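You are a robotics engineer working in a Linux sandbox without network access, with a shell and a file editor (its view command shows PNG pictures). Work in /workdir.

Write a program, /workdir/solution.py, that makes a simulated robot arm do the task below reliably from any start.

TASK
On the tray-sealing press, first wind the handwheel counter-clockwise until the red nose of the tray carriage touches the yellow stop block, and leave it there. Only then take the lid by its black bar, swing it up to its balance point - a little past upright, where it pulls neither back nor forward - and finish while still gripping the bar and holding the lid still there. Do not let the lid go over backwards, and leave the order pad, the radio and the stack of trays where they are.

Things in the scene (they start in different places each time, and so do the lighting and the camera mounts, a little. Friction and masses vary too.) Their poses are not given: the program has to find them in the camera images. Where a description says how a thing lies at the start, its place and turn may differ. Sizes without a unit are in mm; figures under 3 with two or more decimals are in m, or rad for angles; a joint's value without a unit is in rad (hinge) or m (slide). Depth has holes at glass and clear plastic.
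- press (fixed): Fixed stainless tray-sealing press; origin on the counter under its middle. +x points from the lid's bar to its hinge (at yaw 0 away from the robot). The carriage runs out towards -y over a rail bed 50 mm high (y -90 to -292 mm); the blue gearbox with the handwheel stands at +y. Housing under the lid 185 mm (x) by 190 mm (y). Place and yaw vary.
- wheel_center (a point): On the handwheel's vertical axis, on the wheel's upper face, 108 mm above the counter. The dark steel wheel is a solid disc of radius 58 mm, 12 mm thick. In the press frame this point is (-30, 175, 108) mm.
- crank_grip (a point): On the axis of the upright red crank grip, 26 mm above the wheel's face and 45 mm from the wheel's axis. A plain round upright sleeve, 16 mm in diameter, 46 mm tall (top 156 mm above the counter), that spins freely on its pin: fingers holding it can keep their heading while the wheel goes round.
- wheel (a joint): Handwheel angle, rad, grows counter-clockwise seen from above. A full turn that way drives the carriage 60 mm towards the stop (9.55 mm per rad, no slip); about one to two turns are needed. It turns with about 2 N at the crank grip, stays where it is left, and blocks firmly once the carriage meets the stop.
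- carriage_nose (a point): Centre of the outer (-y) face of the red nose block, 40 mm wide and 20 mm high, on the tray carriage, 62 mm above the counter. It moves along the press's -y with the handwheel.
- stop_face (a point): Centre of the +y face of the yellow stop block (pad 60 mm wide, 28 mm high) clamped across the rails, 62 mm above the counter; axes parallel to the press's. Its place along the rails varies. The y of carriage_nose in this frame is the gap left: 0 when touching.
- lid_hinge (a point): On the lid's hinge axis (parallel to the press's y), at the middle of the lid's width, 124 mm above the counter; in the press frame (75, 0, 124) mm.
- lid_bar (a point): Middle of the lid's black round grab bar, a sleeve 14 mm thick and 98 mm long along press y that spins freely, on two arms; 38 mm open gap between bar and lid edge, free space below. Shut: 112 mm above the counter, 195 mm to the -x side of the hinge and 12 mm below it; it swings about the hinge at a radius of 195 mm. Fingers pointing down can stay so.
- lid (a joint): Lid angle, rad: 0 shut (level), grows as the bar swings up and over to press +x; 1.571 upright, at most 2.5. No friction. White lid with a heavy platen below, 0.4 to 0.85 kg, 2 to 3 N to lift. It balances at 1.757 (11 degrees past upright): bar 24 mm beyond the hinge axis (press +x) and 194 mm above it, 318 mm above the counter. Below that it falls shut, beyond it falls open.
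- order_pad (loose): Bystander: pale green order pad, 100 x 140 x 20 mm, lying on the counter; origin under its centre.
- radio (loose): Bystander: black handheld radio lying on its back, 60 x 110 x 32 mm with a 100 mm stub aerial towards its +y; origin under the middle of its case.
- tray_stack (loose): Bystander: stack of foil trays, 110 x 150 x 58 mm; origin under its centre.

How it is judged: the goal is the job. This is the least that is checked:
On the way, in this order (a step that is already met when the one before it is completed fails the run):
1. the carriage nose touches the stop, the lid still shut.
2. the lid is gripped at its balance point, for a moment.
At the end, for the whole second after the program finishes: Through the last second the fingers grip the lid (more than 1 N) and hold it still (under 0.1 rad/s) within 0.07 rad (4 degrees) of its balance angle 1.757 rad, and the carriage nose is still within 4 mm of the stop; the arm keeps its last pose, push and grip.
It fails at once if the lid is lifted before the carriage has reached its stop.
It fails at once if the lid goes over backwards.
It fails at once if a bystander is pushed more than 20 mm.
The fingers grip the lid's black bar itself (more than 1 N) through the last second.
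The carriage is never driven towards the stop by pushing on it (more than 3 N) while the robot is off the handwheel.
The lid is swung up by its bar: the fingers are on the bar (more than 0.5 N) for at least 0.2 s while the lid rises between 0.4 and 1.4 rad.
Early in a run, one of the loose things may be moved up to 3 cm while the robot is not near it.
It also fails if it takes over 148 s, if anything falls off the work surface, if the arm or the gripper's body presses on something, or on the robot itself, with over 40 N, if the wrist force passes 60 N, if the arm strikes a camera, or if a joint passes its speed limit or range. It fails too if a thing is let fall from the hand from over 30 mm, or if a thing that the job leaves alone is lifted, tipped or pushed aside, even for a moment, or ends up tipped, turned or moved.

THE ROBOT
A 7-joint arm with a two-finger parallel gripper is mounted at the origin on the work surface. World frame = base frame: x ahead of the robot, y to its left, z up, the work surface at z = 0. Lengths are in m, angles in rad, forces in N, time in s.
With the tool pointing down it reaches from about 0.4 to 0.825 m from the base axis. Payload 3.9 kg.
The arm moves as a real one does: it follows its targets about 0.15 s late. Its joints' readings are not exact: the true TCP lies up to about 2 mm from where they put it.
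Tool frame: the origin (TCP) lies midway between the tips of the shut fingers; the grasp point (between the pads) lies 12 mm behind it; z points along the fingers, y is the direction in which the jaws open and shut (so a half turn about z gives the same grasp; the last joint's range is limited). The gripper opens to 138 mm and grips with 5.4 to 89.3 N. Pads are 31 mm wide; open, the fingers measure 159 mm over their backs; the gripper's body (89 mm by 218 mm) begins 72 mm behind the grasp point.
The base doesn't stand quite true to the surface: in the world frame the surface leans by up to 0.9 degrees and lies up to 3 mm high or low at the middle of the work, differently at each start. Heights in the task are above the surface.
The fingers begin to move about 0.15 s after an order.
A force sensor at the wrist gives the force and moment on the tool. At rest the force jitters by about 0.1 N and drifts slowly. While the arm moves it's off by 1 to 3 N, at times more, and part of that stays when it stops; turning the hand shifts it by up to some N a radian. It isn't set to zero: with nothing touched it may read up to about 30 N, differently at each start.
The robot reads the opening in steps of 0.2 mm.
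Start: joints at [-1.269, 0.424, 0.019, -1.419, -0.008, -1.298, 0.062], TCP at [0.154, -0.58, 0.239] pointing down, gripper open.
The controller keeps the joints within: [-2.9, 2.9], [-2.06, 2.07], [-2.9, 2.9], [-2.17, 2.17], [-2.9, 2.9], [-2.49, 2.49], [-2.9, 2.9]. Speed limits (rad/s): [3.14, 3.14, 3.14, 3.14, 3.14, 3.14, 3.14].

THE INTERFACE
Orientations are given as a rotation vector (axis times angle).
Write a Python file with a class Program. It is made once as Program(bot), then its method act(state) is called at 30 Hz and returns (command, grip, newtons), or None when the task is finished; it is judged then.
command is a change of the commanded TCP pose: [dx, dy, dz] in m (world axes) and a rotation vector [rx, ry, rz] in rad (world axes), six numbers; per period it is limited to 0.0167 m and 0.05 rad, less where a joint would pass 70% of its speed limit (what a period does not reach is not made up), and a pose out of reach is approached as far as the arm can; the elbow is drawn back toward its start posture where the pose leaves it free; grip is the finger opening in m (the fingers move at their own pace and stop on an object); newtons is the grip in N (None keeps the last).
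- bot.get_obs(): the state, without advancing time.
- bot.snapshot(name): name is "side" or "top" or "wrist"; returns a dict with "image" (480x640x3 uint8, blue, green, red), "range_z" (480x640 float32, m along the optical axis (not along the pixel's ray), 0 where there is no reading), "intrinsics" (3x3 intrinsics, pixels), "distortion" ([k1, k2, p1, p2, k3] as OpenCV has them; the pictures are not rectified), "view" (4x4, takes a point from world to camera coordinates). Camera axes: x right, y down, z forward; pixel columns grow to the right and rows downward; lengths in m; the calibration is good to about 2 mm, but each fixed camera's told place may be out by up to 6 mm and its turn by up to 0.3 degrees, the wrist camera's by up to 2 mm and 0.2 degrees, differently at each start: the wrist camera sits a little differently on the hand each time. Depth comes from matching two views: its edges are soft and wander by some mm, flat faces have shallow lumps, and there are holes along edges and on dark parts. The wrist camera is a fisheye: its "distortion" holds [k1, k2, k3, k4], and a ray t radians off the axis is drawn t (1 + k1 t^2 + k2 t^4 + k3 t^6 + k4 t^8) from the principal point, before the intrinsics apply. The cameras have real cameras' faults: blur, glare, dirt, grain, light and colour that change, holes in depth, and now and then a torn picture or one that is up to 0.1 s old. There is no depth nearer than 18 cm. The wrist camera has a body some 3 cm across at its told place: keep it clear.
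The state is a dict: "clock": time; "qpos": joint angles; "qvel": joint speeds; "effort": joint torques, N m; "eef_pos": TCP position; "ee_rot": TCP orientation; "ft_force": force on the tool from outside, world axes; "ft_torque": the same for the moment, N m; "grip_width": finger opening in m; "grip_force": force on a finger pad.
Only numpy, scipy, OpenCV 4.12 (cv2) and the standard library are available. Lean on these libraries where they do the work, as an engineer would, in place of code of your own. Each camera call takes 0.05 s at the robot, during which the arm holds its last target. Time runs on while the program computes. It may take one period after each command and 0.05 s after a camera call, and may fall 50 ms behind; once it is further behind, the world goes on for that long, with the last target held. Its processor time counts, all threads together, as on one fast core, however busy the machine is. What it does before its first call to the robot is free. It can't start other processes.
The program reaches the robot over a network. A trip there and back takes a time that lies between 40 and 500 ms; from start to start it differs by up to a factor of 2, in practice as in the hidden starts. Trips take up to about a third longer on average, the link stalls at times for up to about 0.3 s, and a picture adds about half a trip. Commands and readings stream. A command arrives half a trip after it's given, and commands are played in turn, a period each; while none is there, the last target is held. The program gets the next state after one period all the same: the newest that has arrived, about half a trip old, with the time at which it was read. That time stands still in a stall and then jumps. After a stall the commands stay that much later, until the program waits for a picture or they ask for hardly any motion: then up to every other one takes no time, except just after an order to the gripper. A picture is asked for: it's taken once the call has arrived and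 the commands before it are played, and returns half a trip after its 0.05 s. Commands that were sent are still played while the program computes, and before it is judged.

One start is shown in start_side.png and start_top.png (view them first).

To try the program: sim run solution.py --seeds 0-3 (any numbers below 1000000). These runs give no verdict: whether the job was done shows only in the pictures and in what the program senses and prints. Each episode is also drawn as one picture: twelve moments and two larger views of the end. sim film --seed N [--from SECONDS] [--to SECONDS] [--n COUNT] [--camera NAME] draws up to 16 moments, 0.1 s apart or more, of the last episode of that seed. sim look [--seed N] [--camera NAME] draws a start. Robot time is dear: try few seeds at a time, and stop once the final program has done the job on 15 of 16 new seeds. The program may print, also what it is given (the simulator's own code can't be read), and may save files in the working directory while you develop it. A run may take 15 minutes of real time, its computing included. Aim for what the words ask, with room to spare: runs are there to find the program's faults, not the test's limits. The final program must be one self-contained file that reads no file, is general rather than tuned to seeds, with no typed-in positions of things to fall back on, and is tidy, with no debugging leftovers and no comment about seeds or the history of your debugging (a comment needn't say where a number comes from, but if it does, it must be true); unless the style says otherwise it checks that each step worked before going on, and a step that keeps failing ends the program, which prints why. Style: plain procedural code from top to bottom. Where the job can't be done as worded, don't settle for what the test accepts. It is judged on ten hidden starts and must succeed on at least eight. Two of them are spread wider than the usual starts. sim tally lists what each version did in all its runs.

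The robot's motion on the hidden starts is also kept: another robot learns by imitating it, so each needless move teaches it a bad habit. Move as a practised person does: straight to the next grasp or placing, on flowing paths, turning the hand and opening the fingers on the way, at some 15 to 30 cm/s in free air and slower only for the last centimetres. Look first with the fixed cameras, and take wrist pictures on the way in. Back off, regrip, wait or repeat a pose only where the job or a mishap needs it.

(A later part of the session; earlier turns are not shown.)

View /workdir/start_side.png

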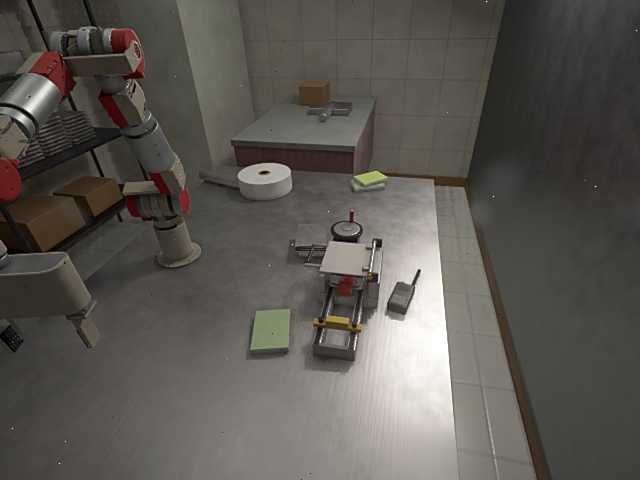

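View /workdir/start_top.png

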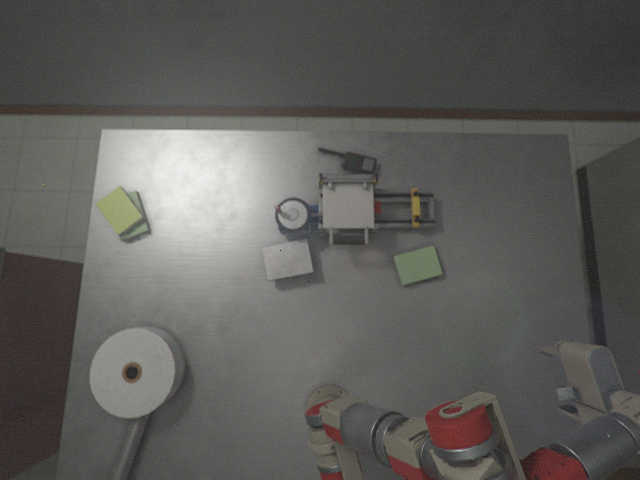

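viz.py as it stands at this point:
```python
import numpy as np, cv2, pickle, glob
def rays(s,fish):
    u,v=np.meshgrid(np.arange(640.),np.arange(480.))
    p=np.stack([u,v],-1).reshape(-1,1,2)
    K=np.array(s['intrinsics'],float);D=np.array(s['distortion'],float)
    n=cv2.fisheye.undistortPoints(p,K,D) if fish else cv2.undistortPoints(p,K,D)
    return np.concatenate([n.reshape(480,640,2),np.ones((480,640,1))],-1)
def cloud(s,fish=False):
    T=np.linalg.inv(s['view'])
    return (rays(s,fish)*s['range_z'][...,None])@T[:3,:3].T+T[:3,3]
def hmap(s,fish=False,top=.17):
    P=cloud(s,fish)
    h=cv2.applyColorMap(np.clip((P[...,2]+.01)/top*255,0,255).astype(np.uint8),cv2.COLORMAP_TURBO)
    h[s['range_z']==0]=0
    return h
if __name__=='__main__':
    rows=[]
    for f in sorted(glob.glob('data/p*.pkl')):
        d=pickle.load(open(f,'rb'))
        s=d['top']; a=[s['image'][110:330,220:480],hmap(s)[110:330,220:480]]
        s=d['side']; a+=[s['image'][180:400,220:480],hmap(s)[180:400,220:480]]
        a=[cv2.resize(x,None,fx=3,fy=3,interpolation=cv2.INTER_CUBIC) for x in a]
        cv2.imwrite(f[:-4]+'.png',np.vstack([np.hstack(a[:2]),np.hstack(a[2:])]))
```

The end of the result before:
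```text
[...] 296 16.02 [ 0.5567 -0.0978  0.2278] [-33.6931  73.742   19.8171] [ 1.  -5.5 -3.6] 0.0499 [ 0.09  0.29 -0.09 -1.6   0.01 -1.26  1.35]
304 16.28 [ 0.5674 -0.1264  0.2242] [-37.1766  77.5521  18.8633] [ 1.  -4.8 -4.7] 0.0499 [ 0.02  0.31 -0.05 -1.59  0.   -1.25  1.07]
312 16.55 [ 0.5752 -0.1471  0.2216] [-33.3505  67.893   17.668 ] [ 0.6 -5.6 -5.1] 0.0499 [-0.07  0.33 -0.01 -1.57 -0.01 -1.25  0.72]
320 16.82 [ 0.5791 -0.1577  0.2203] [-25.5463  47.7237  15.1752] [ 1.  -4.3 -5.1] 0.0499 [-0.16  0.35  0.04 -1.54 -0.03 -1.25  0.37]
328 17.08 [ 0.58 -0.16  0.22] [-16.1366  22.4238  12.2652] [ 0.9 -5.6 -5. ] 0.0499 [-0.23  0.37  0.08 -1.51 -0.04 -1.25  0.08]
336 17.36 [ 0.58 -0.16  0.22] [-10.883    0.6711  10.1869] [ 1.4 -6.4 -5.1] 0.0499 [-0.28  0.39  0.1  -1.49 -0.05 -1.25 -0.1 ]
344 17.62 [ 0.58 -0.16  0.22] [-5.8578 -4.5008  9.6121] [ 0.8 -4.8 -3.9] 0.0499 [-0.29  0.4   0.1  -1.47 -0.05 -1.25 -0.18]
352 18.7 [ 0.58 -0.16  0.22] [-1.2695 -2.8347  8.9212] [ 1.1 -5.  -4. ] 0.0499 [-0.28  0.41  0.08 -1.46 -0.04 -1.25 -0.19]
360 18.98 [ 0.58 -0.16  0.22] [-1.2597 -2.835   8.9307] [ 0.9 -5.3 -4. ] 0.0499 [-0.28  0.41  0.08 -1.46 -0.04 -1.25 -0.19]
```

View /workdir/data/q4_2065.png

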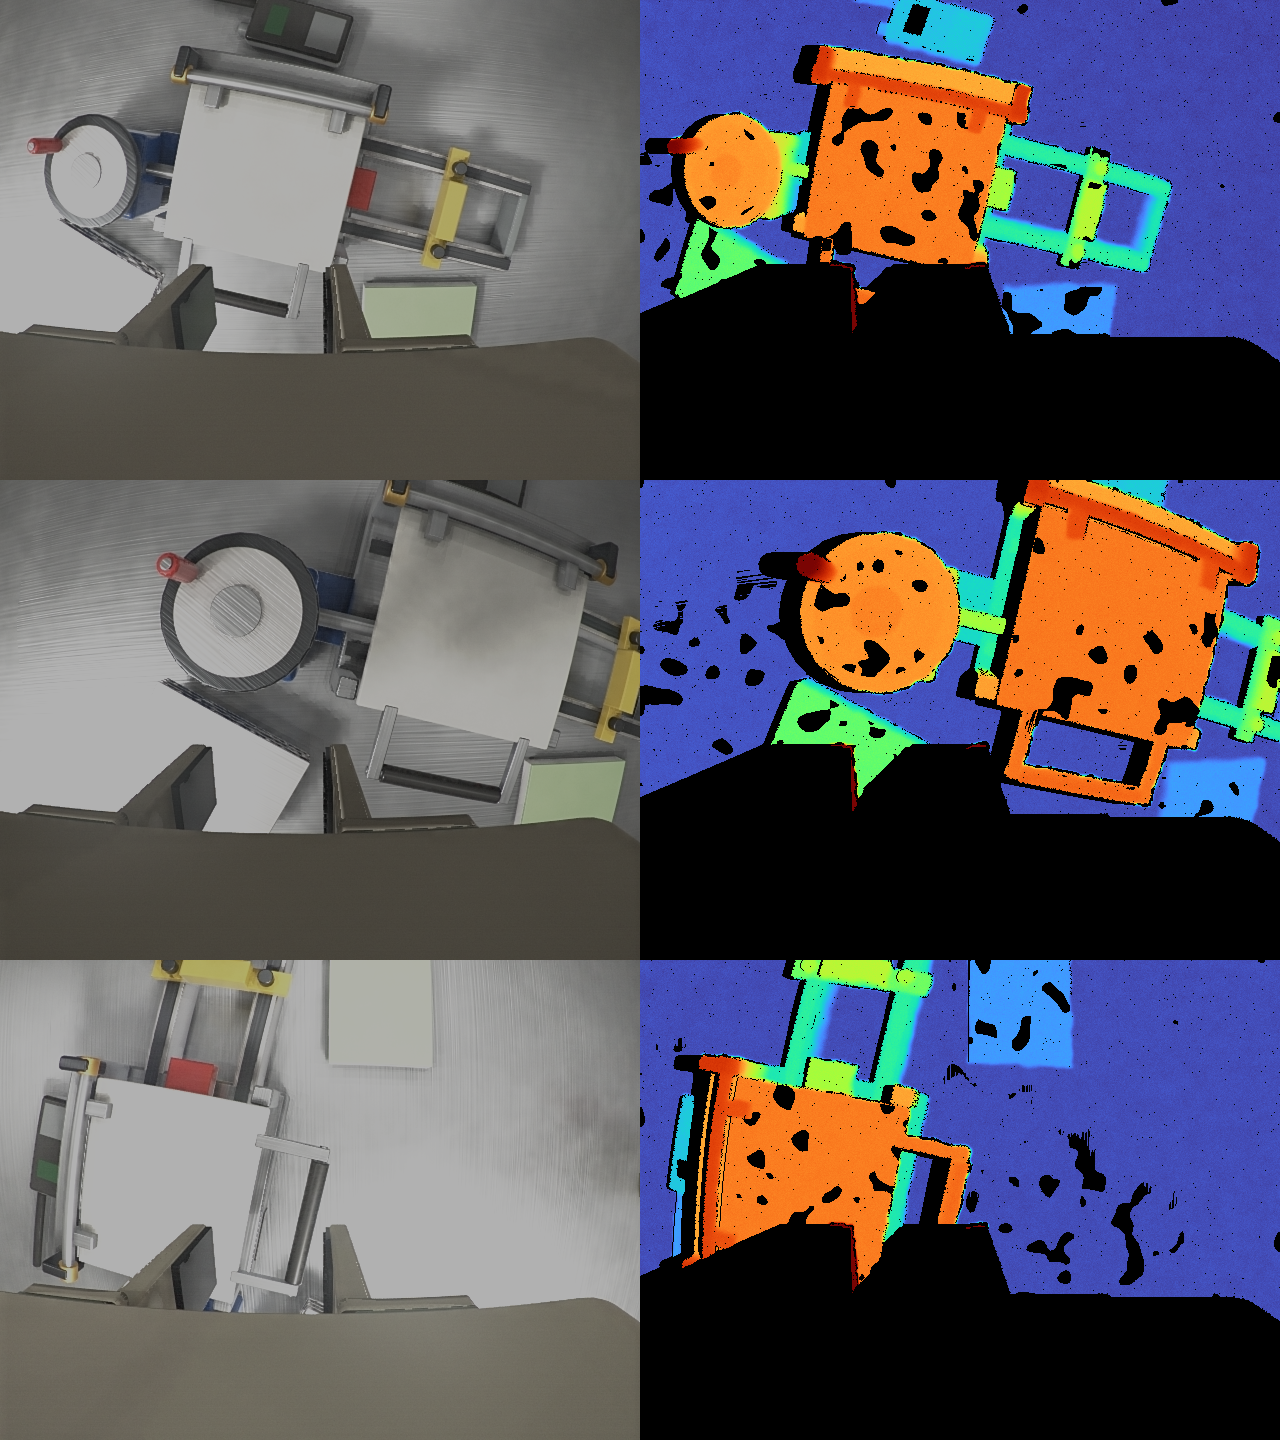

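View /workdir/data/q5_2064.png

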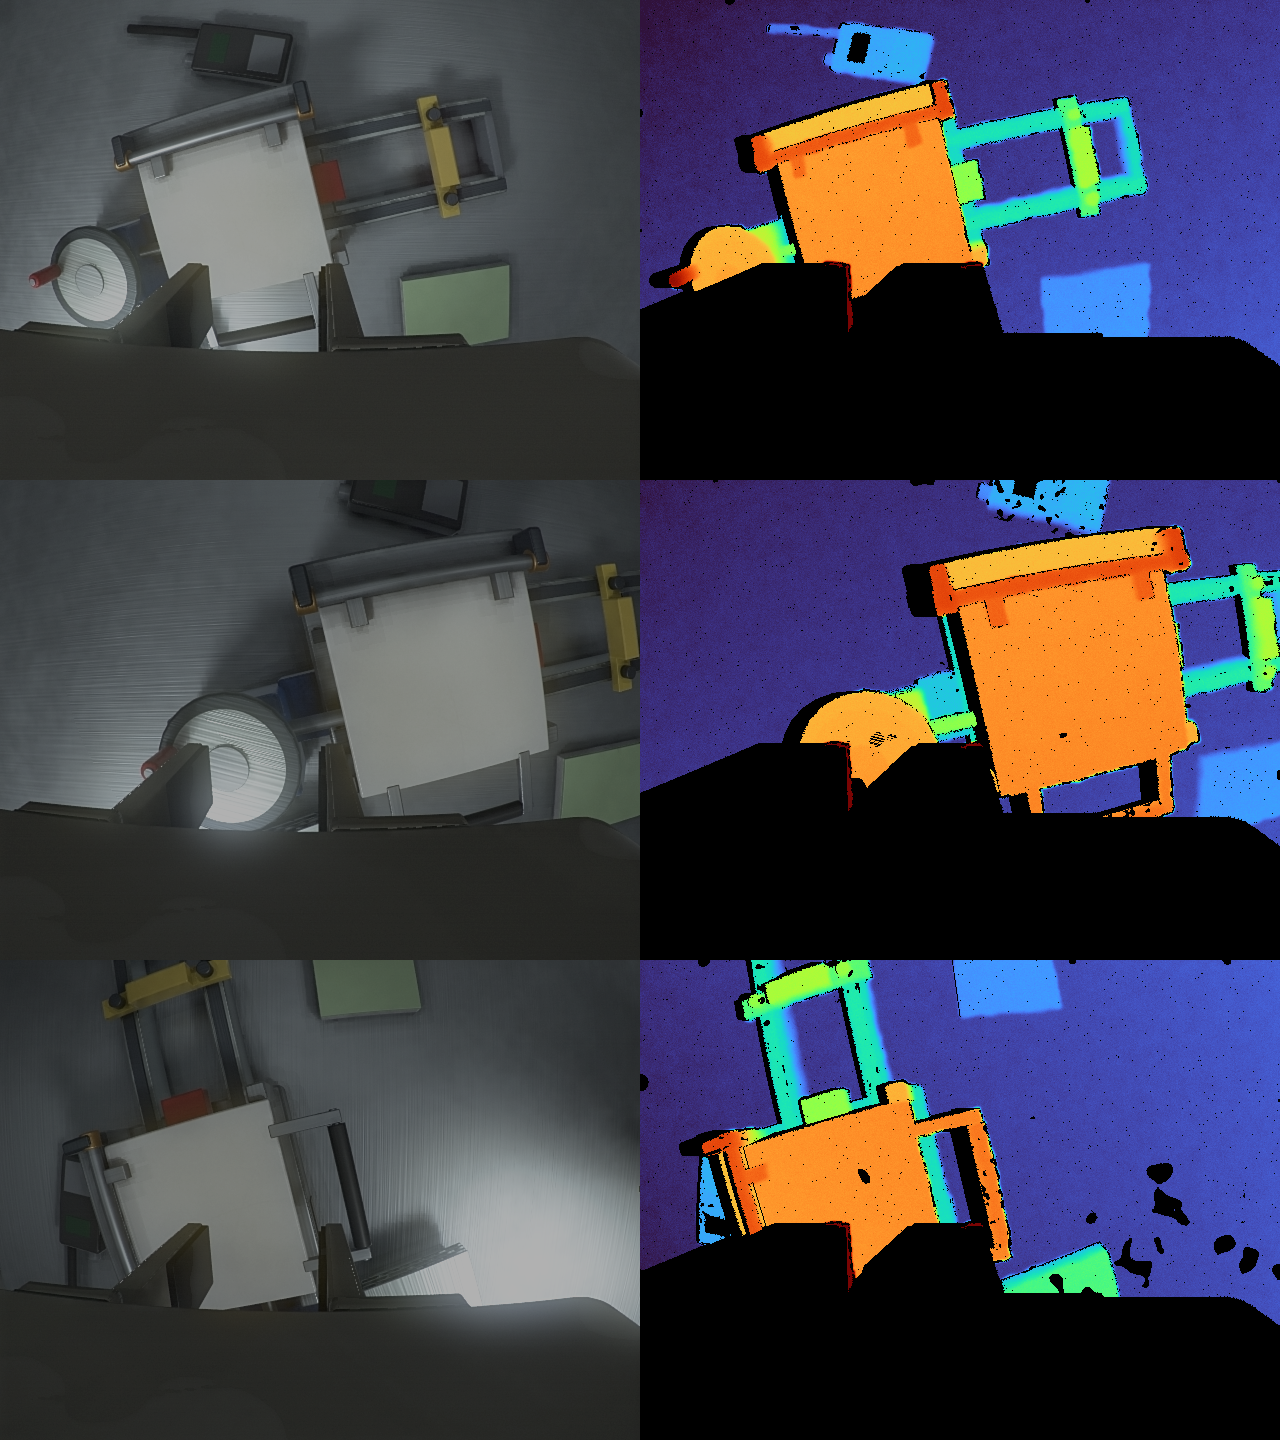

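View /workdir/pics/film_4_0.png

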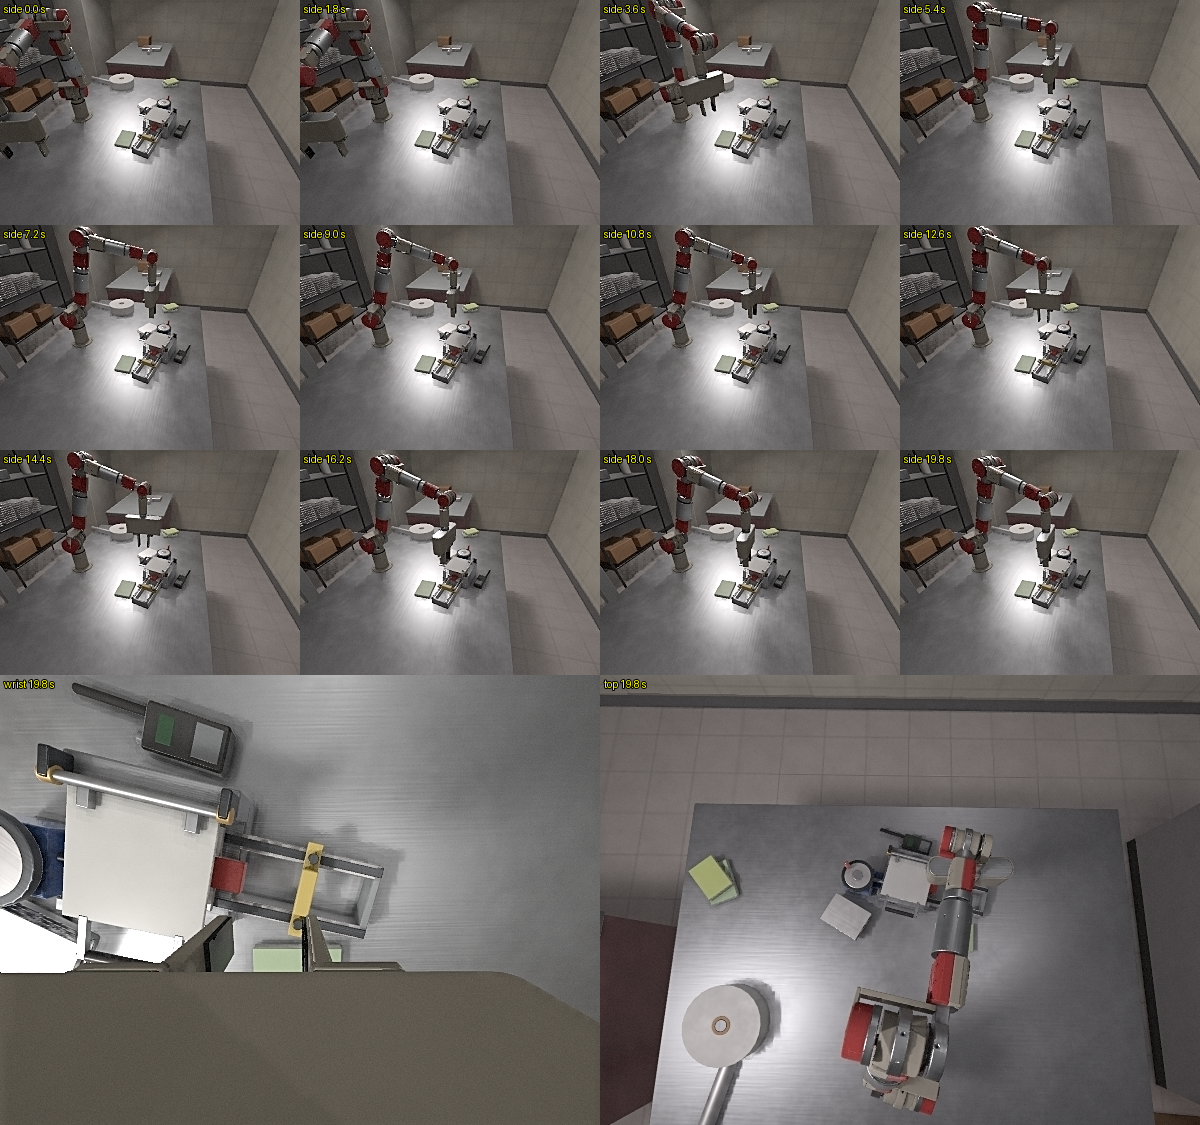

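```bash
cd /workdir; cat > v3.py <<'E'
from viz import *
np.set_printoptions(precision=4,suppress=True,linewidth=200)
def plane(P,c):
    m=(np.abs(P[:,2])<.03)&(np.linalg.norm(P[:,:2]-c,axis=1)<.35)&(P[:,0]<.85)
    Q=P[m]; A=np.c_[Q[:,:2]-c,np.ones(len(Q))]; w=np.ones(len(Q),bool)
    for t in (.012,.006,.004,.003,.003):
        k=np.linalg.lstsq(A[w],Q[w,2],rcond=None)[0]; r=Q[:,2]-A@k; w=np.abs(r)<t
    return k,r[w].std()
if __name__=='__main__':
  for f in sorted(glob.glob('data/q*.pkl')):
    log,pics=pickle.load(open(f,'rb'))
    for p in pics:
        P=cloud(p,p['name']=='wrist')[p['range_z']>0]
        c=np.array([.6,0]);k,s=plane(P,c)
        h=P[:,2]-np.c_[P[:,:2]-c,np.ones(len(P))]@k
        m=(np.linalg.norm(P[:,:2]-c,axis=1)<.05)&(h>.1)&(h<.13)
        print(p['name'],k,s,np.median(h[m]) if m.any() else 0)
E
python3 v3.py
```

```text
top [-0.0017  0.0073  0.0051] 0.0016747818101164635 0.11467788646007826
side [-0.0053  0.0104  0.0012] 0.0015616813719773932 0.1144636076065635
wrist [-0.0028  0.0024  0.0039] 0.000988914359400602 0.11468670155296021
wrist [-0.0029  0.0025  0.0039] 0.0009846059474365476 0.1146723320964458
wrist [-0.0003  0.0023  0.0047] 0.0008828521785850964 0.11472633618017823
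side [-0.0045  0.0102  0.0013] 0.0015777272858867406 0.1148813492092573
wrist [-0.0001  0.0002  0.004 ] 0.0008870559637282245 0.11473858603088272
side [-0.0065  0.0091  0.0011] 0.0015824334033034267 0.11469651387785001
wrist [-0.0052  0.0035  0.003 ] 0.0008888560496401585 0.11463173214532908
top [-0.0123  0.0016 -0.0058] 0.001668700111133756 0.11490491908264827
side [-0.0147 -0.0007 -0.0032] 0.0015678237993115287 0.11523098381586883
wrist [-0.0144 -0.0088 -0.002 ] 0.0009807997777470964 0.11527710962538032
wrist [-0.0144 -0.0089 -0.0019] 0.0009823936793523541 0.11528065954077642
wrist [-0.0124 -0.0089 -0.0003] 0.0008866036632084131 0.11520689594315237
side [-0.0166 -0.0004 -0.0031] 0.001573365828317075 0.11455997908586106
wrist [-0.0142 -0.0088 -0.0015] 0.0008975950500540567 0.11530164091161445
side [-0.0173 -0.0001 -0.0032] 0.0015690758332659624 0.11365532183357595
wrist [-0.0171 -0.008  -0.0027] 0.0008922703189838121 0.11521719829897487
```

```bash
cd /workdir; cat > v4.py <<'E'
from v3 import *
from scipy.optimize import least_squares
def project(s,P):
    C=P@s['view'][:3,:3].T+s['view'][:3,3]
    r=np.hypot(C[...,0],C[...,1]); t=np.arctan2(r,C[...,2]); d=t*(1+s['distortion'][0]*t*t)/r
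    K=s['intrinsics']; return np.stack([K[0,0]*d*C[...,0]+K[0,2],K[1,1]*d*C[...,1]+K[1,2]],-1)
log,pics=pickle.load(open('data/q4_2065.pkl','rb'))
w=[p for p in pics if p['name']=='wrist']
p=w[2]
P=cloud(p,True)[p['range_z']>0]; c=np.array([.6,0]);k,s=plane(P,c)
h=P[:,2]-np.c_[P[:,:2]-c,np.ones(len(P))]@k
Q=P[(h>.104)&(h<.112)&(P[:,1]>.13)]
ctr,r=cv2.minEnclosingCircle((Q[:,:2]*1000).astype(np.float32)); print(ctr,r, Q.mean(0))
yaw=np.radians(-13.2); R=np.array([[np.cos(yaw),-np.sin(yaw),0],[np.sin(yaw),np.cos(yaw),0],[0,0,1]])
o=np.r_[np.array(ctr)/1000,0]-R@[-.03,.175,0]; o[2]=k[2]; print(o)
xs=np.arange(.12,-.15,-.0004); ys=np.arange(.26,-.31,-.0004)
Y,X=np.meshgrid(ys,xs)
def ortho(p,z,im):
    uv=project(p,np.stack([X,Y,X*0+z],-1)@R.T+o).astype(np.float32)
    a=cv2.remap(im,uv[...,0],uv[...,1],cv2.INTER_CUBIC)
    for y in np.arange(-300,261,20):
        j=int(round((260-y)/.4)); cv2.line(a,(j,0),(j,10),(0,255,255)); cv2.putText(a,str(y),(j-12,22),0,.35,(0,255,255))
    for x in np.arange(-140,121,20):
        i=int(round((120-x)/.4)); cv2.line(a,(0,i),(10,i),(0,255,255)); cv2.putText(a,str(x),(12,i+3),0,.35,(0,255,255))
    return a
cv2.imwrite('m.png',np.vstack([ortho(w[2],.115,w[2]['image']),ortho(w[4],.074,w[4]['image'])]))
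H=np.full(X.shape,-1.,np.float32)
for p in w[1:]:
    P=(cloud(p,True)[p['range_z']>0]-o)@R
    i=np.round((.12-P[:,0])/.0004).astype(int); j=np.round((.26-P[:,1])/.0004).astype(int)
    m=(i>=0)&(i<H.shape[0])&(j>=0)&(j<H.shape[1])&(P[:,2]<.17); np.maximum.at(H,(i[m],j[m]),P[m,2])
H=cv2.dilate(H,np.ones((3,3)))
a=cv2.applyColorMap(np.clip(H/.16*255,0,255).astype(np.uint8),cv2.COLORMAP_TURBO)
cv2.imwrite('m2.png',np.vstack([a,ortho(w[1],.115,w[1]['image'])]))
for n,(x,y) in dict(lid=(0,0),hinge=(.075,0),back=(.092,0),wheel=(-.03,.21),hub=(-.03,.175),rim=(-.083,.175),bar=(-.12,0),arm=(-.1,.053),nose=(0,-.11),stop=(0,-.205),rail=(.04,-.16),rail2=(-.045,-.16),end=(0,-.287)).items():
    i=int((.12-x)/.0004);j=int((.26-y)/.0004); print(n,np.median(H[i-3:i+4,j-3:j+4]))
E
python3 v4.py
```

View /workdir/m.png

View /workdir/m2.png

```text
(594.1085815429688, 171.03146362304688) 92.05518341064453 [0.6289 0.1692 0.1139]
[ 0.5834 -0.0062  0.0047]
lid 0.115335
hinge 0.11498026
back 0.11532859
wheel 0.10871297
hub 0.10877561
rim 0.00056391215
bar -0.0005859843
arm -1.0
nose 0.046580736
stop 0.04690492
rail 2.6759266e-05
rail2 -0.00031951646
end 0.04249047
```

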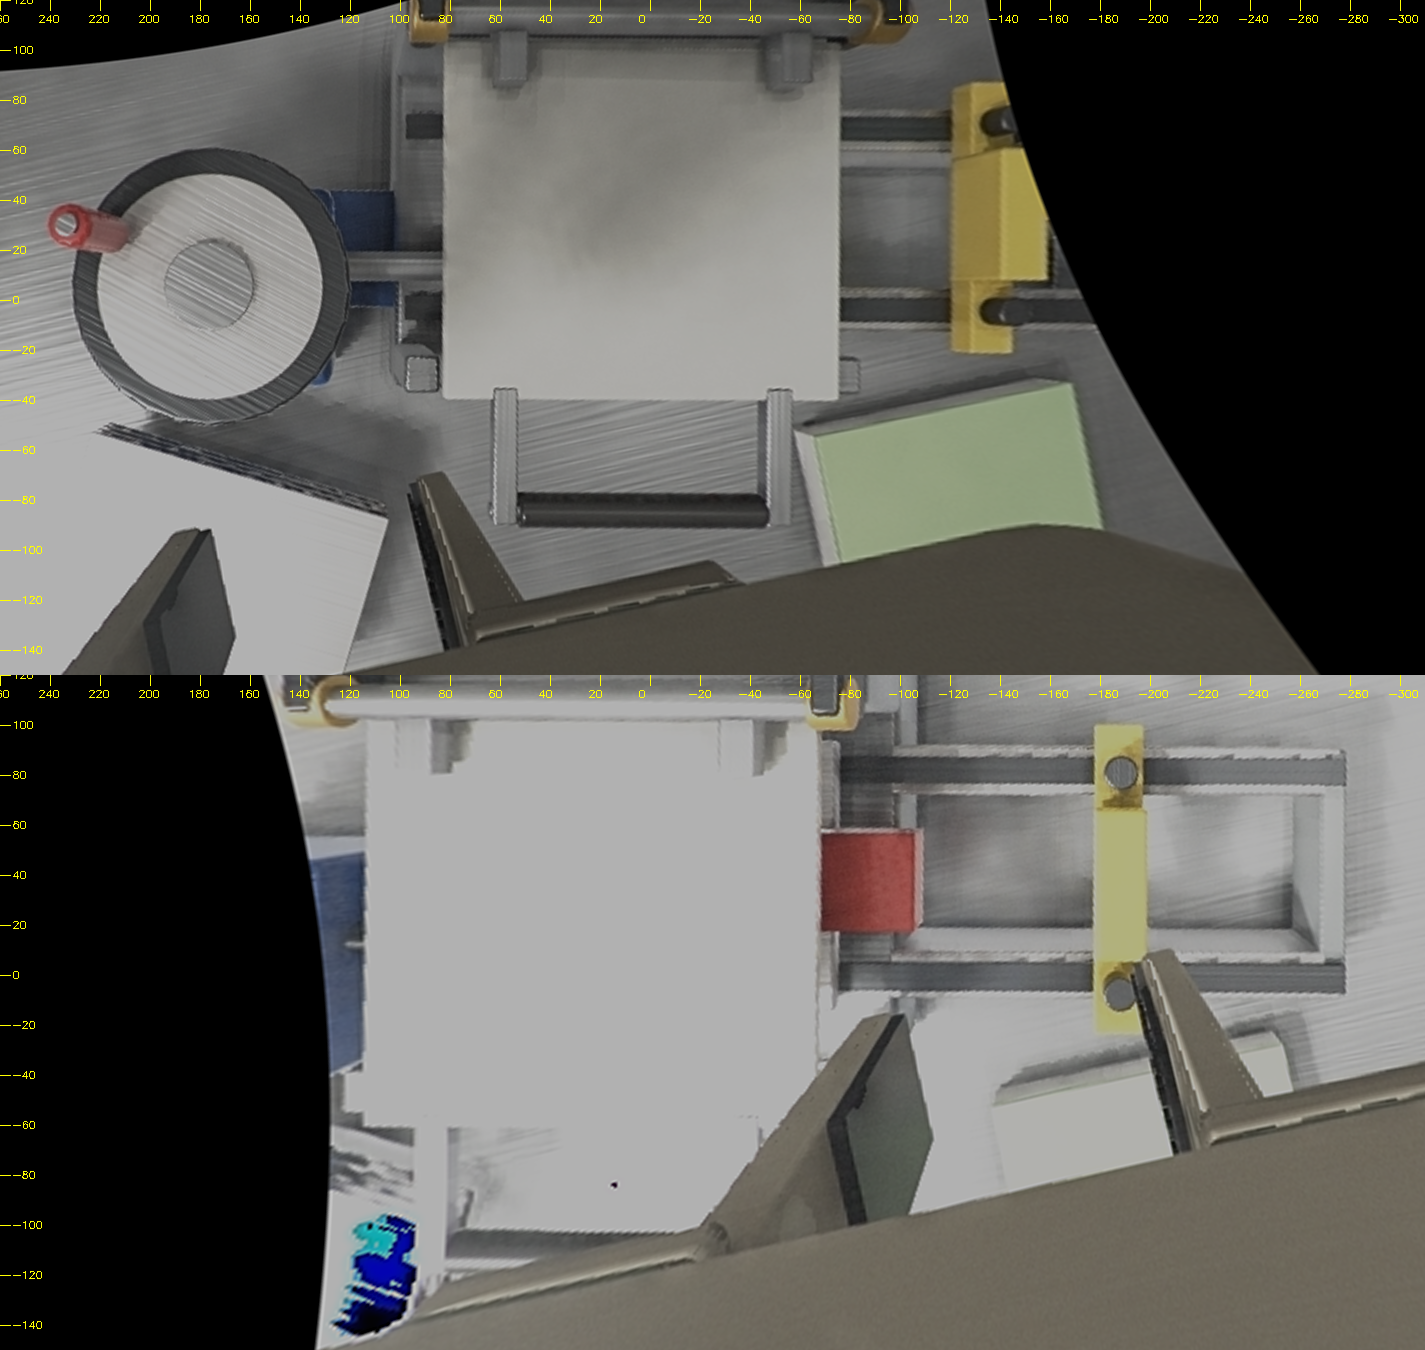

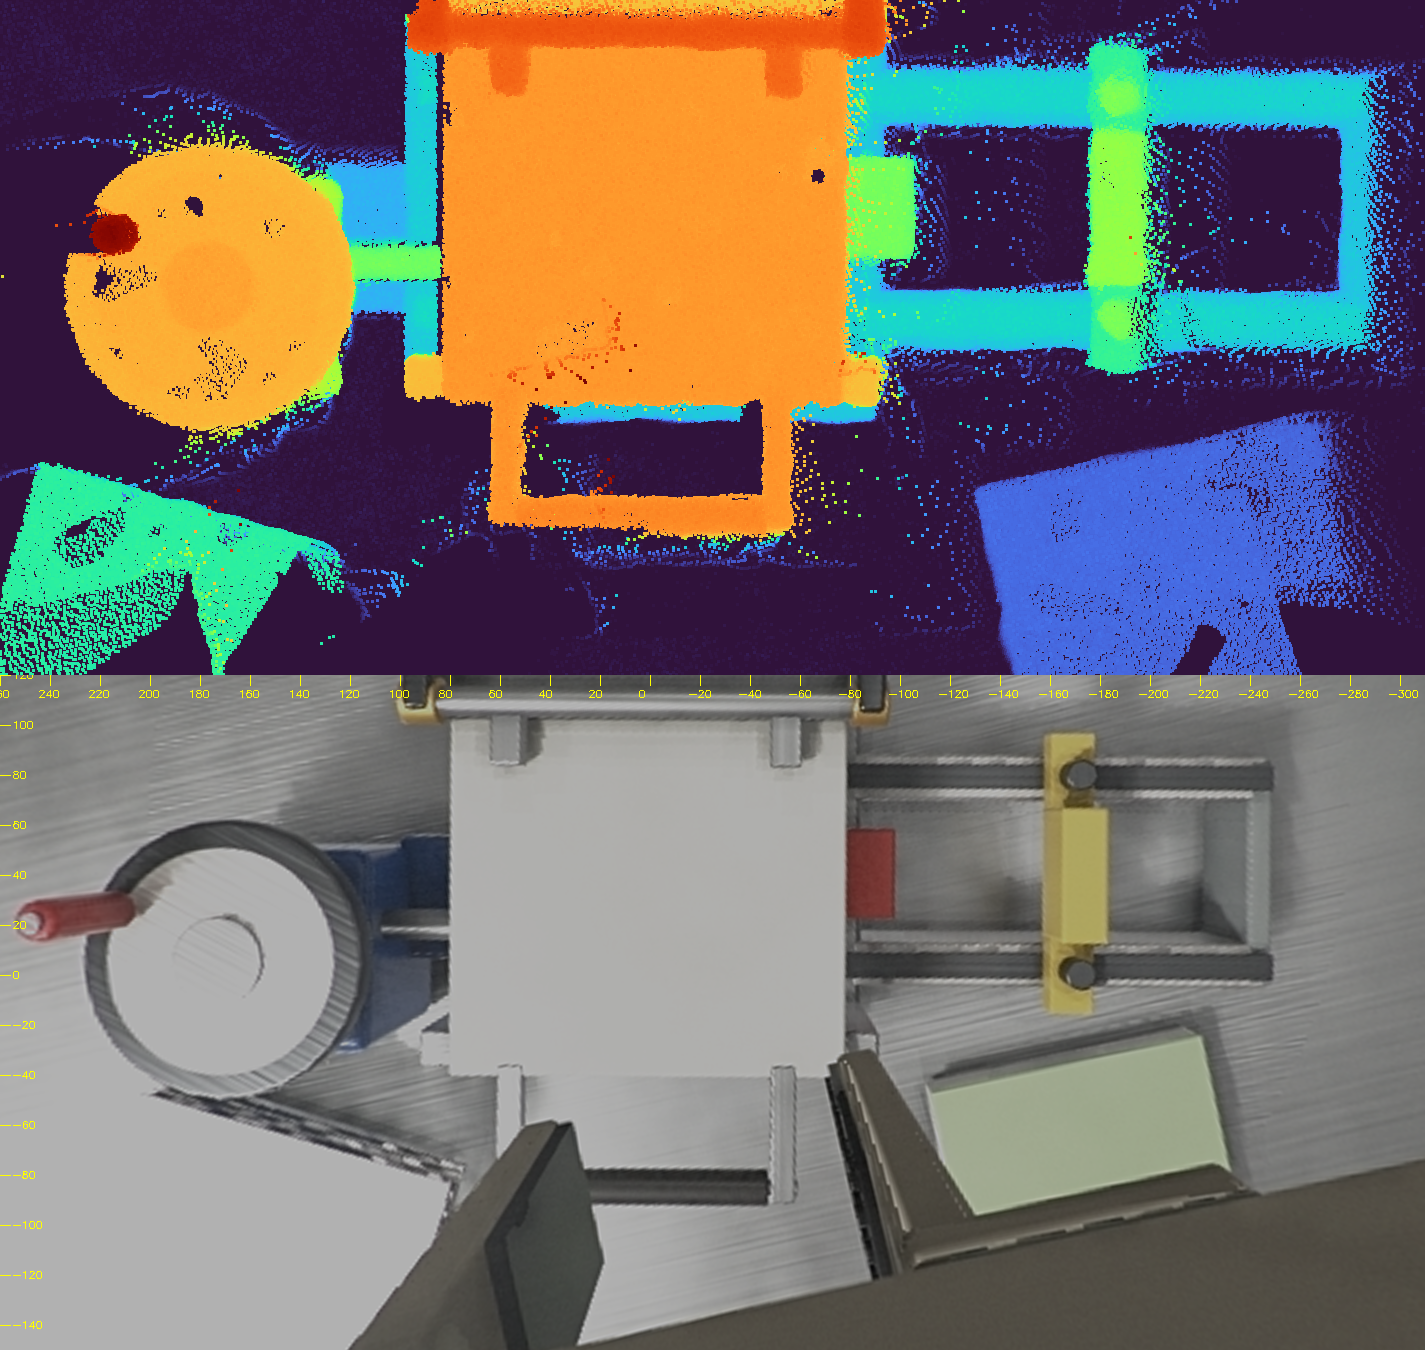

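```bash
cd /workdir; cat > vis.py <<'E'
import cv2
import numpy as np
from scipy.ndimage import map_coordinates
from scipy.optimize import least_squares
from scipy.spatial.transform import Rotation

# The press, in its own frame (m).
WHEEL = np.array([-0.030, 0.175, 0.108])
WHEEL_RADIUS, WHEEL_PLATE_RADIUS = 0.058, 0.048
CRANK_RADIUS, GRIP_RADIUS, GRIP_BOTTOM, GRIP_TOP = 0.045, 0.008, 0.110, 0.156
FEED_PER_RAD = 0.060 / (2 * np.pi)
HINGE = np.array([0.075, 0.0, 0.124])
BAR = np.array([-0.120, 0.0, 0.112])
BAR_RADIUS = 0.007
LID_TOP, LID_FRONT, LID_HALF_WIDTH = 0.115, -0.075, 0.080
NOSE_TOP, STOP_TOP, STOP_THICKNESS = 0.072, 0.076, 0.020
BALANCE = 1.757


# ---------------------------------------------------------------- geometry

def transform(pose, points):
    return np.asarray(points) @ pose[:3, :3].T + pose[:3, 3]


def shifted(pose, x=0.0, y=0.0, z=0.0, yaw=0.0):
    """The pose moved along, and turned about, its own axes."""
    step = np.eye(4)
    step[:3, :3] = Rotation.from_rotvec([0, 0, yaw]).as_matrix()
    step[:3, 3] = x, y, z
    return pose @ step


def ring(centre, radius, angles):
    angles = np.asarray(angles)
    return centre + radius * np.stack([np.cos(angles), np.sin(angles), 0 * angles], -1)


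# ---------------------------------------------------------------- cameras

def point_cloud(shot, stride):
    """World points of the depth picture; only the wrist camera has four (fisheye) coefficients."""
    rows, cols = np.nonzero(shot["range_z"][::stride, ::stride] > 0)
    rows, cols = rows * stride, cols * stride
    pixels = np.stack([cols, rows], -1).astype(float)[:, None]
    lens = cv2.fisheye if len(shot["distortion"]) == 4 else cv2
    rays = lens.undistortPoints(pixels, shot["intrinsics"], shot["distortion"])[:, 0]
    points = np.c_[rays, np.ones(len(rays))] * shot["range_z"][rows, cols, None]
    return transform(np.linalg.inv(shot["view"]), points)


def project(shot, press, points):
    """Wrist-picture pixels of points given in the press frame."""
    seen = transform(shot["view"] @ press, points)
    rays = (seen[..., :2] / seen[..., 2:]).reshape(-1, 1, 2)
    pixels = cv2.fisheye.distortPoints(rays, shot["intrinsics"], shot["distortion"])
    return pixels.reshape(seen.shape[:-1] + (2,))


def sample(picture, pixels):
    return map_coordinates(picture, [pixels[..., 1], pixels[..., 0]], order=1, mode="nearest")


def camera_place(shot, press):
    return np.linalg.inv(shot["view"] @ press)[:3, 3]


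# ---------------------------------------------------------------- finding the press

def counter_frame(points):
    """A frame lying in the counter's plane, under the world origin."""
    reach = np.hypot(points[:, 0], points[:, 1])
    near = points[(np.abs(points[:, 2]) < 0.03) & (reach > 0.3) & (reach < 0.9)][::3]
    terms = np.c_[near[:, :2], np.ones(len(near))]
    plane = np.array([0.0, 0.0, np.median(near[:, 2])])
    for band in (0.010, 0.006, 0.004, 0.003):
        on = np.abs(terms @ plane - near[:, 2]) < band
        plane = np.linalg.lstsq(terms[on], near[on, 2], rcond=None)[0]
    frame = np.eye(4)
    frame[:3, :3] = Rotation.from_rotvec([plane[1], -plane[0], 0]).as_matrix()
    frame[2, 3] = plane[2]
    return frame


def press_templates(cell, yaw):
    """Plan views of the press: its high parts (lid, wheel) and its rail bed, each with a free margin."""
    half = int(0.32 / cell)
    gx, gy = np.mgrid[-half:half + 1, -half:half + 1].astype(np.float32) * cell
    c, s = float(np.cos(yaw)), float(np.sin(yaw))
    x, y = c * gx + s * gy, c * gy - s * gx
    from_wheel = np.hypot(x - float(WHEEL[0]), y - float(WHEEL[1]))
    high = np.zeros_like(x)
    high[(np.abs(x) < 0.15) & (y > -0.13) & (y < 0.26)] = -0.5
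    high[(x > -0.13) & (x < 0) & (np.abs(y) < 0.06)] = 0
    high[(x > LID_FRONT) & (x < 0.1) & (np.abs(y) < LID_HALF_WIDTH)] = 1
    high[from_wheel < WHEEL_RADIUS] = 1
    bed = np.zeros_like(x)
    along = (y < -0.11) & (y > -0.292)
    bed[along & (np.abs(x) < 0.08)] = -0.5
    bed[along & (np.abs(np.abs(x) - 0.045) < 0.011)] = 1
    return high, bed


def match_press(shot, stride, cell, centre, span, yaws):
    """Best fit of the plan views to the depth picture within `span` of `centre`: pose and a 0..1 score."""
    points = point_cloud(shot, stride)
    counter = counter_frame(points)
    points = transform(np.linalg.inv(counter), points)
    steps = int(span / cell)
    half = steps + int(0.32 / cell)
    index = np.round((points[:, :2] - centre) / cell).astype(int) + half
    keep = np.all((index >= 0) & (index <= 2 * half), axis=1)
    height = np.full((2 * half + 1,) * 2, -1.0, np.float32)
    np.maximum.at(height, tuple(index[keep].T), points[keep, 2].astype(np.float32))
    layers = [((height > 0.095) & (height < 0.165)).astype(np.float32),
              ((height > 0.030) & (height < 0.085)).astype(np.float32)]
    best_score, best_pose = -np.inf, None
    for yaw in yaws:
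        templates = press_templates(cell, yaw)
        scores = sum(cv2.matchTemplate(layer, template, cv2.TM_CCORR) for layer, template in zip(layers, templates))
        score = scores.max() / sum(np.count_nonzero(template > 0) for template in templates)
        if score > best_score:
            offset = (np.array(np.unravel_index(scores.argmax(), scores.shape)) - steps) * cell
            best_score, best_pose = score, shifted(counter, *(centre + offset), yaw=yaw)
    return best_pose, best_score


def press_edges(camera):
    """Points on the press's outlines as seen from `camera`, their outward normals, and their polarity
    (+1 brighter outside, -1 darker outside, 0 either)."""
    points, normals, polarity = [], [], []

    def add(where, normal, sign):
        points.append(where)
        normals.append(np.broadcast_to(normal, where.shape))
        polarity.append(np.full(len(where), sign))

    for side in (-1, 1):
        y = side * LID_HALF_WIDTH
        add(np.linspace([-0.055, y, LID_TOP], [0.055, y, LID_TOP], 30), [0, side, 0], -1)
        across = np.cross([0, side, 0], camera - BAR)
        across /= np.linalg.norm(across)
        add(np.linspace(BAR - [0, 0.04, 0], BAR + [0, 0.04, 0], 20) + BAR_RADIUS * across, across, 1)
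    add(np.linspace([LID_FRONT, -0.04, LID_TOP], [LID_FRONT, 0.04, LID_TOP], 20), [-1, 0, 0], -1)
    outward = ring(0, 1, np.linspace(0, 2 * np.pi, 72, endpoint=False))
    add(WHEEL + WHEEL_PLATE_RADIUS * outward, outward, 0)
    far = outward[outward @ (camera - WHEEL) < 0]
    add(WHEEL + WHEEL_RADIUS * far, far, 0)
    return np.vstack(points), np.vstack(normals), np.concatenate(polarity)


def fit_edges(shot, press):
    """Pull the pose onto the edges in the wrist picture: pose and the share of outline points that fit."""
    grey = cv2.GaussianBlur(cv2.cvtColor(shot["image"], cv2.COLOR_BGR2GRAY).astype(np.float32), (0, 0), 0.8)
    for reach in (0.005, 0.003, 0.002):
        points, normals, polarity = press_edges(camera_place(shot, press))
        offsets = np.linspace(-reach, reach, 41)
        pixels = project(shot, press, points[:, None] + offsets[:, None] * normals[:, None])
        slope = np.gradient(sample(grey, pixels), offsets * 1000, axis=1)
        strength = np.where(polarity[:, None] == 0, np.abs(slope), slope * polarity[:, None])
        peak = strength.argmax(axis=1)
        clear = (strength.max(axis=1) > 2.5) & (peak > 0) & (peak < len(offsets) - 1)
        if clear.sum() < 30:
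            return press, 0.0
        found = pixels[np.arange(len(points)), peak][clear]
        tangents = np.cross(normals, [0, 0, 1])
        along = (project(shot, press, points + 0.001 * tangents) - project(shot, press, points))[clear]
        across = along[:, ::-1] * [1, -1] / np.linalg.norm(along, axis=1, keepdims=True)

        def misses(change):
            return np.sum((project(shot, shifted(press, *change), points[clear]) - found) * across, axis=1)

        fit = least_squares(misses, np.zeros(4), loss="cauchy", f_scale=reach * 200, x_scale=0.001, max_nfev=15)
        press = shifted(press, *fit.x)
    global DBG; DBG=(points,clear,found,fit.fun,normals,across)
    return press, np.count_nonzero(np.abs(fit.fun) < 1.0) / len(points)


def colour_maps(shot):
    """How red and how yellow each pixel is, whatever its brightness."""
    blue, green, red = cv2.split(cv2.GaussianBlur(shot["image"], (0, 0), 0.7).astype(np.float32))
    level = (red + green + blue) / 3 + 20
    return (red - np.maximum(green, blue)) / level, (np.minimum(red, green) - blue) / level


def find_crank(shot, press, redness):
    """Angle of the red grip about the wheel's axis, and how well it stands out."""
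    camera = camera_place(shot, press)
    angles = np.radians(np.arange(0, 360, 0.5))
    feet = ring(WHEEL * [1, 1, 0], CRANK_RADIUS, angles)
    away = (feet - camera) * [1, 1, 0]
    away /= np.linalg.norm(away, axis=1, keepdims=True)
    aside = np.cross(away, [0, 0, 1])
    up = np.array([0, 0, 1.0])
    outline = [(side * aside, z) for side in (-1, 1) for z in np.linspace(GRIP_BOTTOM + 0.008, GRIP_TOP, 6)]
    outline += [(np.cos(a) * away + np.sin(a) * aside, GRIP_TOP) for a in np.linspace(-1.2, 1.2, 7)]

    def mean_redness(radius):
        points = np.stack([feet + radius * normal + z * up for normal, z in outline])
        return sample(redness, project(shot, press, points)).mean(axis=0)

    contrast = sum(mean_redness(GRIP_RADIUS - d) - mean_redness(GRIP_RADIUS + d) for d in (0.001, 0.002)) / 2
    return angles[contrast.argmax()], contrast.max()


def block_edge(shot, press, colour, top, half_width):
    """Press y of the top edge at the -y end of a coloured block on the rail bed, and its colour contrast."""
    ys = np.arange(-0.07, -0.30, -0.0002)
    grid = np.stack(np.broadcast_arrays(np.linspace(-half_width, half_width, 15), ys[:, None], top), -1)
    profile = np.median(sample(colour, project(shot, press, grid)), axis=1)
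    drop = np.convolve(profile, np.r_[-np.ones(10), 0, np.ones(10)] / -10, "same")
    edge = 10 + drop[10:-10].argmax()
    return ys[edge], drop[edge]
E
cat > t1.py <<'E'
import pickle,glob,time,vis
from vis import *
np.set_printoptions(precision=4,suppress=True,linewidth=200)
yawof=lambda p:np.arctan2(p[1,0],p[0,0])
for f in sorted(glob.glob('data/q*.pkl')):
    log,pics=pickle.load(open(f,'rb'))
    for p in pics[1::-1]:
        t=time.process_time()
        P,s=match_press(p,1,.006,np.array([.6,0]),.3,np.radians(np.arange(-60,61,4)))
        print(p['name'],P[:3,3],np.degrees(yawof(P)),s,time.process_time()-t)
    ims=[]
    for p in pics:
        if p['name']!='wrist': continue
        t=time.process_time()
        Q,s=match_press(p,2,.003,P[:2,3],.03,yawof(P)+np.radians(np.arange(-5,5.1,1)))
        t1=time.process_time()
        F,q=fit_edges(p,Q)
        r,y=colour_maps(p)
        a,c=find_crank(p,F,r); n=block_edge(p,F,r,NOSE_TOP,.015); st=block_edge(p,F,y,STOP_TOP,.022)
        print(Q[:3,3],round(np.degrees(yawof(Q)),2),round(s,2),'|',F[:3,3],round(np.degrees(yawof(F)),2),round(q,2),transform(F,WHEEL),np.degrees(a),c,np.array(n),np.array(st),n[0]-st[0]-.02,np.round([t1-t,time.process_time()-t1],2))
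        pts,clear,found,res,nor,ac=vis.DBG
        sg=np.sign(np.sum((project(p,F,pts+.001*nor)-project(p,F,pts))[clear]*ac,1))
        R=np.full(len(pts),np.nan);R[clear]=-res*sg
        print('   ',[round(float(np.nanmedian(R[a:b])),2) for a,b in ((0,30),(30,50),(50,80),(80,100),(100,120),(120,192),(192,300))])
E
python3 t1.py 2>&1 | grep -v -i warn
```

```text
  print('   ',[round(float(np.nanmedian(R[a:b])),2) for a,b in ((0,30),(30,50),(50,80),(80,100),(100,120),(120,192),(192,300))])
side [ 0.618  -0.012   0.0009] -11.99840216667705 0.7357032457496137 0.5325793539999999
top [ 0.618  -0.006   0.0046] -11.999170671254246 0.8643740340030912 0.48151266400000026
[ 0.618  -0.015   0.0037] -13.0 0.83 | [ 0.6152 -0.0119  0.0002] -13.6 0.61 [0.6274 0.165  0.1086] 61.50000000000001 0.21014953 [-0.0854  0.372 ] [-0.1734  0.1238] 0.06800000000000252 [0.06 0.04]
    [0.16, -0.12, 0.2, -0.3, -1.06, -0.33, -0.46]
[ 0.618  -0.015   0.0038] -13.0 0.82 | [ 0.6156 -0.012   0.0003] -13.68 0.71 [0.6281 0.1648 0.1087] 63.0 0.19670096 [-0.0854  0.372 ] [-0.173   0.1239] 0.0676000000000025 [0.05 0.03]
    [0.09, -0.01, 0.26, -0.84, -0.39, -0.28, -0.6]
[ 0.621  -0.012   0.0046] -13.0 0.77 | [ 0.6168 -0.012   0.0009] -13.6 0.64 [0.6289 0.1649 0.1093] 62.50000000000001 0.33331805 [-0.1616  0.044 ] [-0.1586  0.1268] -0.023000000000000086 [0.05 0.03]
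    [0.18, 0.02, 1.05, -0.42, -0.76, -0.83, -0.08]
[ 0.618 -0.024  0.004] -14.0 0.44 | [ 0.6135 -0.0215 -0.0024] -13.41 0.29 [0.6249 0.1556 0.1056] 21.5 0.0025005192 [-0.072   0.0434] [-0.1644  0.1175] 0.07240000000000264 [0.05 0.03]
    [-0.03, -0.29, 0.9, -0.36, -0.03, nan, nan]
[ 0.618  -0.012   0.0028] -13.0 0.6 | [ 0.6133 -0.0115  0.0018] -14.51 0.43 [0.6287 0.1651 0.1103] 7.0 0.05162738 [-0.072  0.033] [-0.1806  0.1099] 0.0886000000000031 [0.05 0.03]
    [-0.07, 0.1, -0.19, -0.07, -0.91, -0.08, 0.02]
side [ 0.5879  0.018  -0.003 ] 12.000802244980912 0.5846213292117465 0.49064493399999964
top [ 0.588   0.024  -0.0061] 12.00174830272203 0.6221020092735703 0.5011963580000001
[ 0.5909  0.018  -0.002 ] 13.0 0.74 | [ 0.5935  0.0193 -0.0046] 12.93 0.46 [0.5266 0.1841 0.103 ] 78.0 0.16294235 [-0.0802  0.1984] [-0.1988  0.134 ] 0.0986000000000034 [0.06 0.04]
    [-0.02, 0.47, 0.04, -1.34, nan, 0.02, -0.02]
[ 0.5909  0.018  -0.0019] 13.0 0.73 | [ 0.5934  0.0191 -0.0042] 12.89 0.42 [0.5267 0.1839 0.1034] 78.0 0.15708299 [-0.0804  0.1993] [-0.1986  0.1329] 0.09820000000000338 [0.05 0.03]
    [-0.02, 0.26, -0.05, -1.25, nan, 0.39, -0.33]
[ 0.5909  0.018  -0.0004] 13.0 0.73 | [ 0.586   0.0173 -0.0015] 12.9 0.49 [0.519  0.1822 0.1059] 66.5 0.09318885 [-0.104   0.1271] [-0.1834  0.1422] 0.05940000000000227 [0.06 0.03]
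    [-0.05, 0.53, -0.14, -1.2, -0.12, -0.22, -1.34]
[ 0.5909  0.003  -0.0014] 14.0 0.39 | [ 0.5881  0.0056 -0.0032] 13.18 0.25 [0.5205 0.1701 0.1043] 216.0 0.005243232 [-0.072   0.2128] [-0.1844  0.1582] 0.09240000000000322 [0.05 0.03]
    [nan, -0.01, 0.0, -0.02, -0.03, nan, nan]
[ 0.5879  0.018  -0.0027] 13.0 0.58 | [ 0.5862  0.0207 -0.0055] 13.08 0.25 [0.5192 0.1853 0.1024] 41.0 0.008237477 [-0.2064  0.0606] [-0.2062  0.2248] -0.020200000000000006 [0.05 0.03]
    [-0.02, nan, -0.04, nan, nan, 0.13, 0.46]
```

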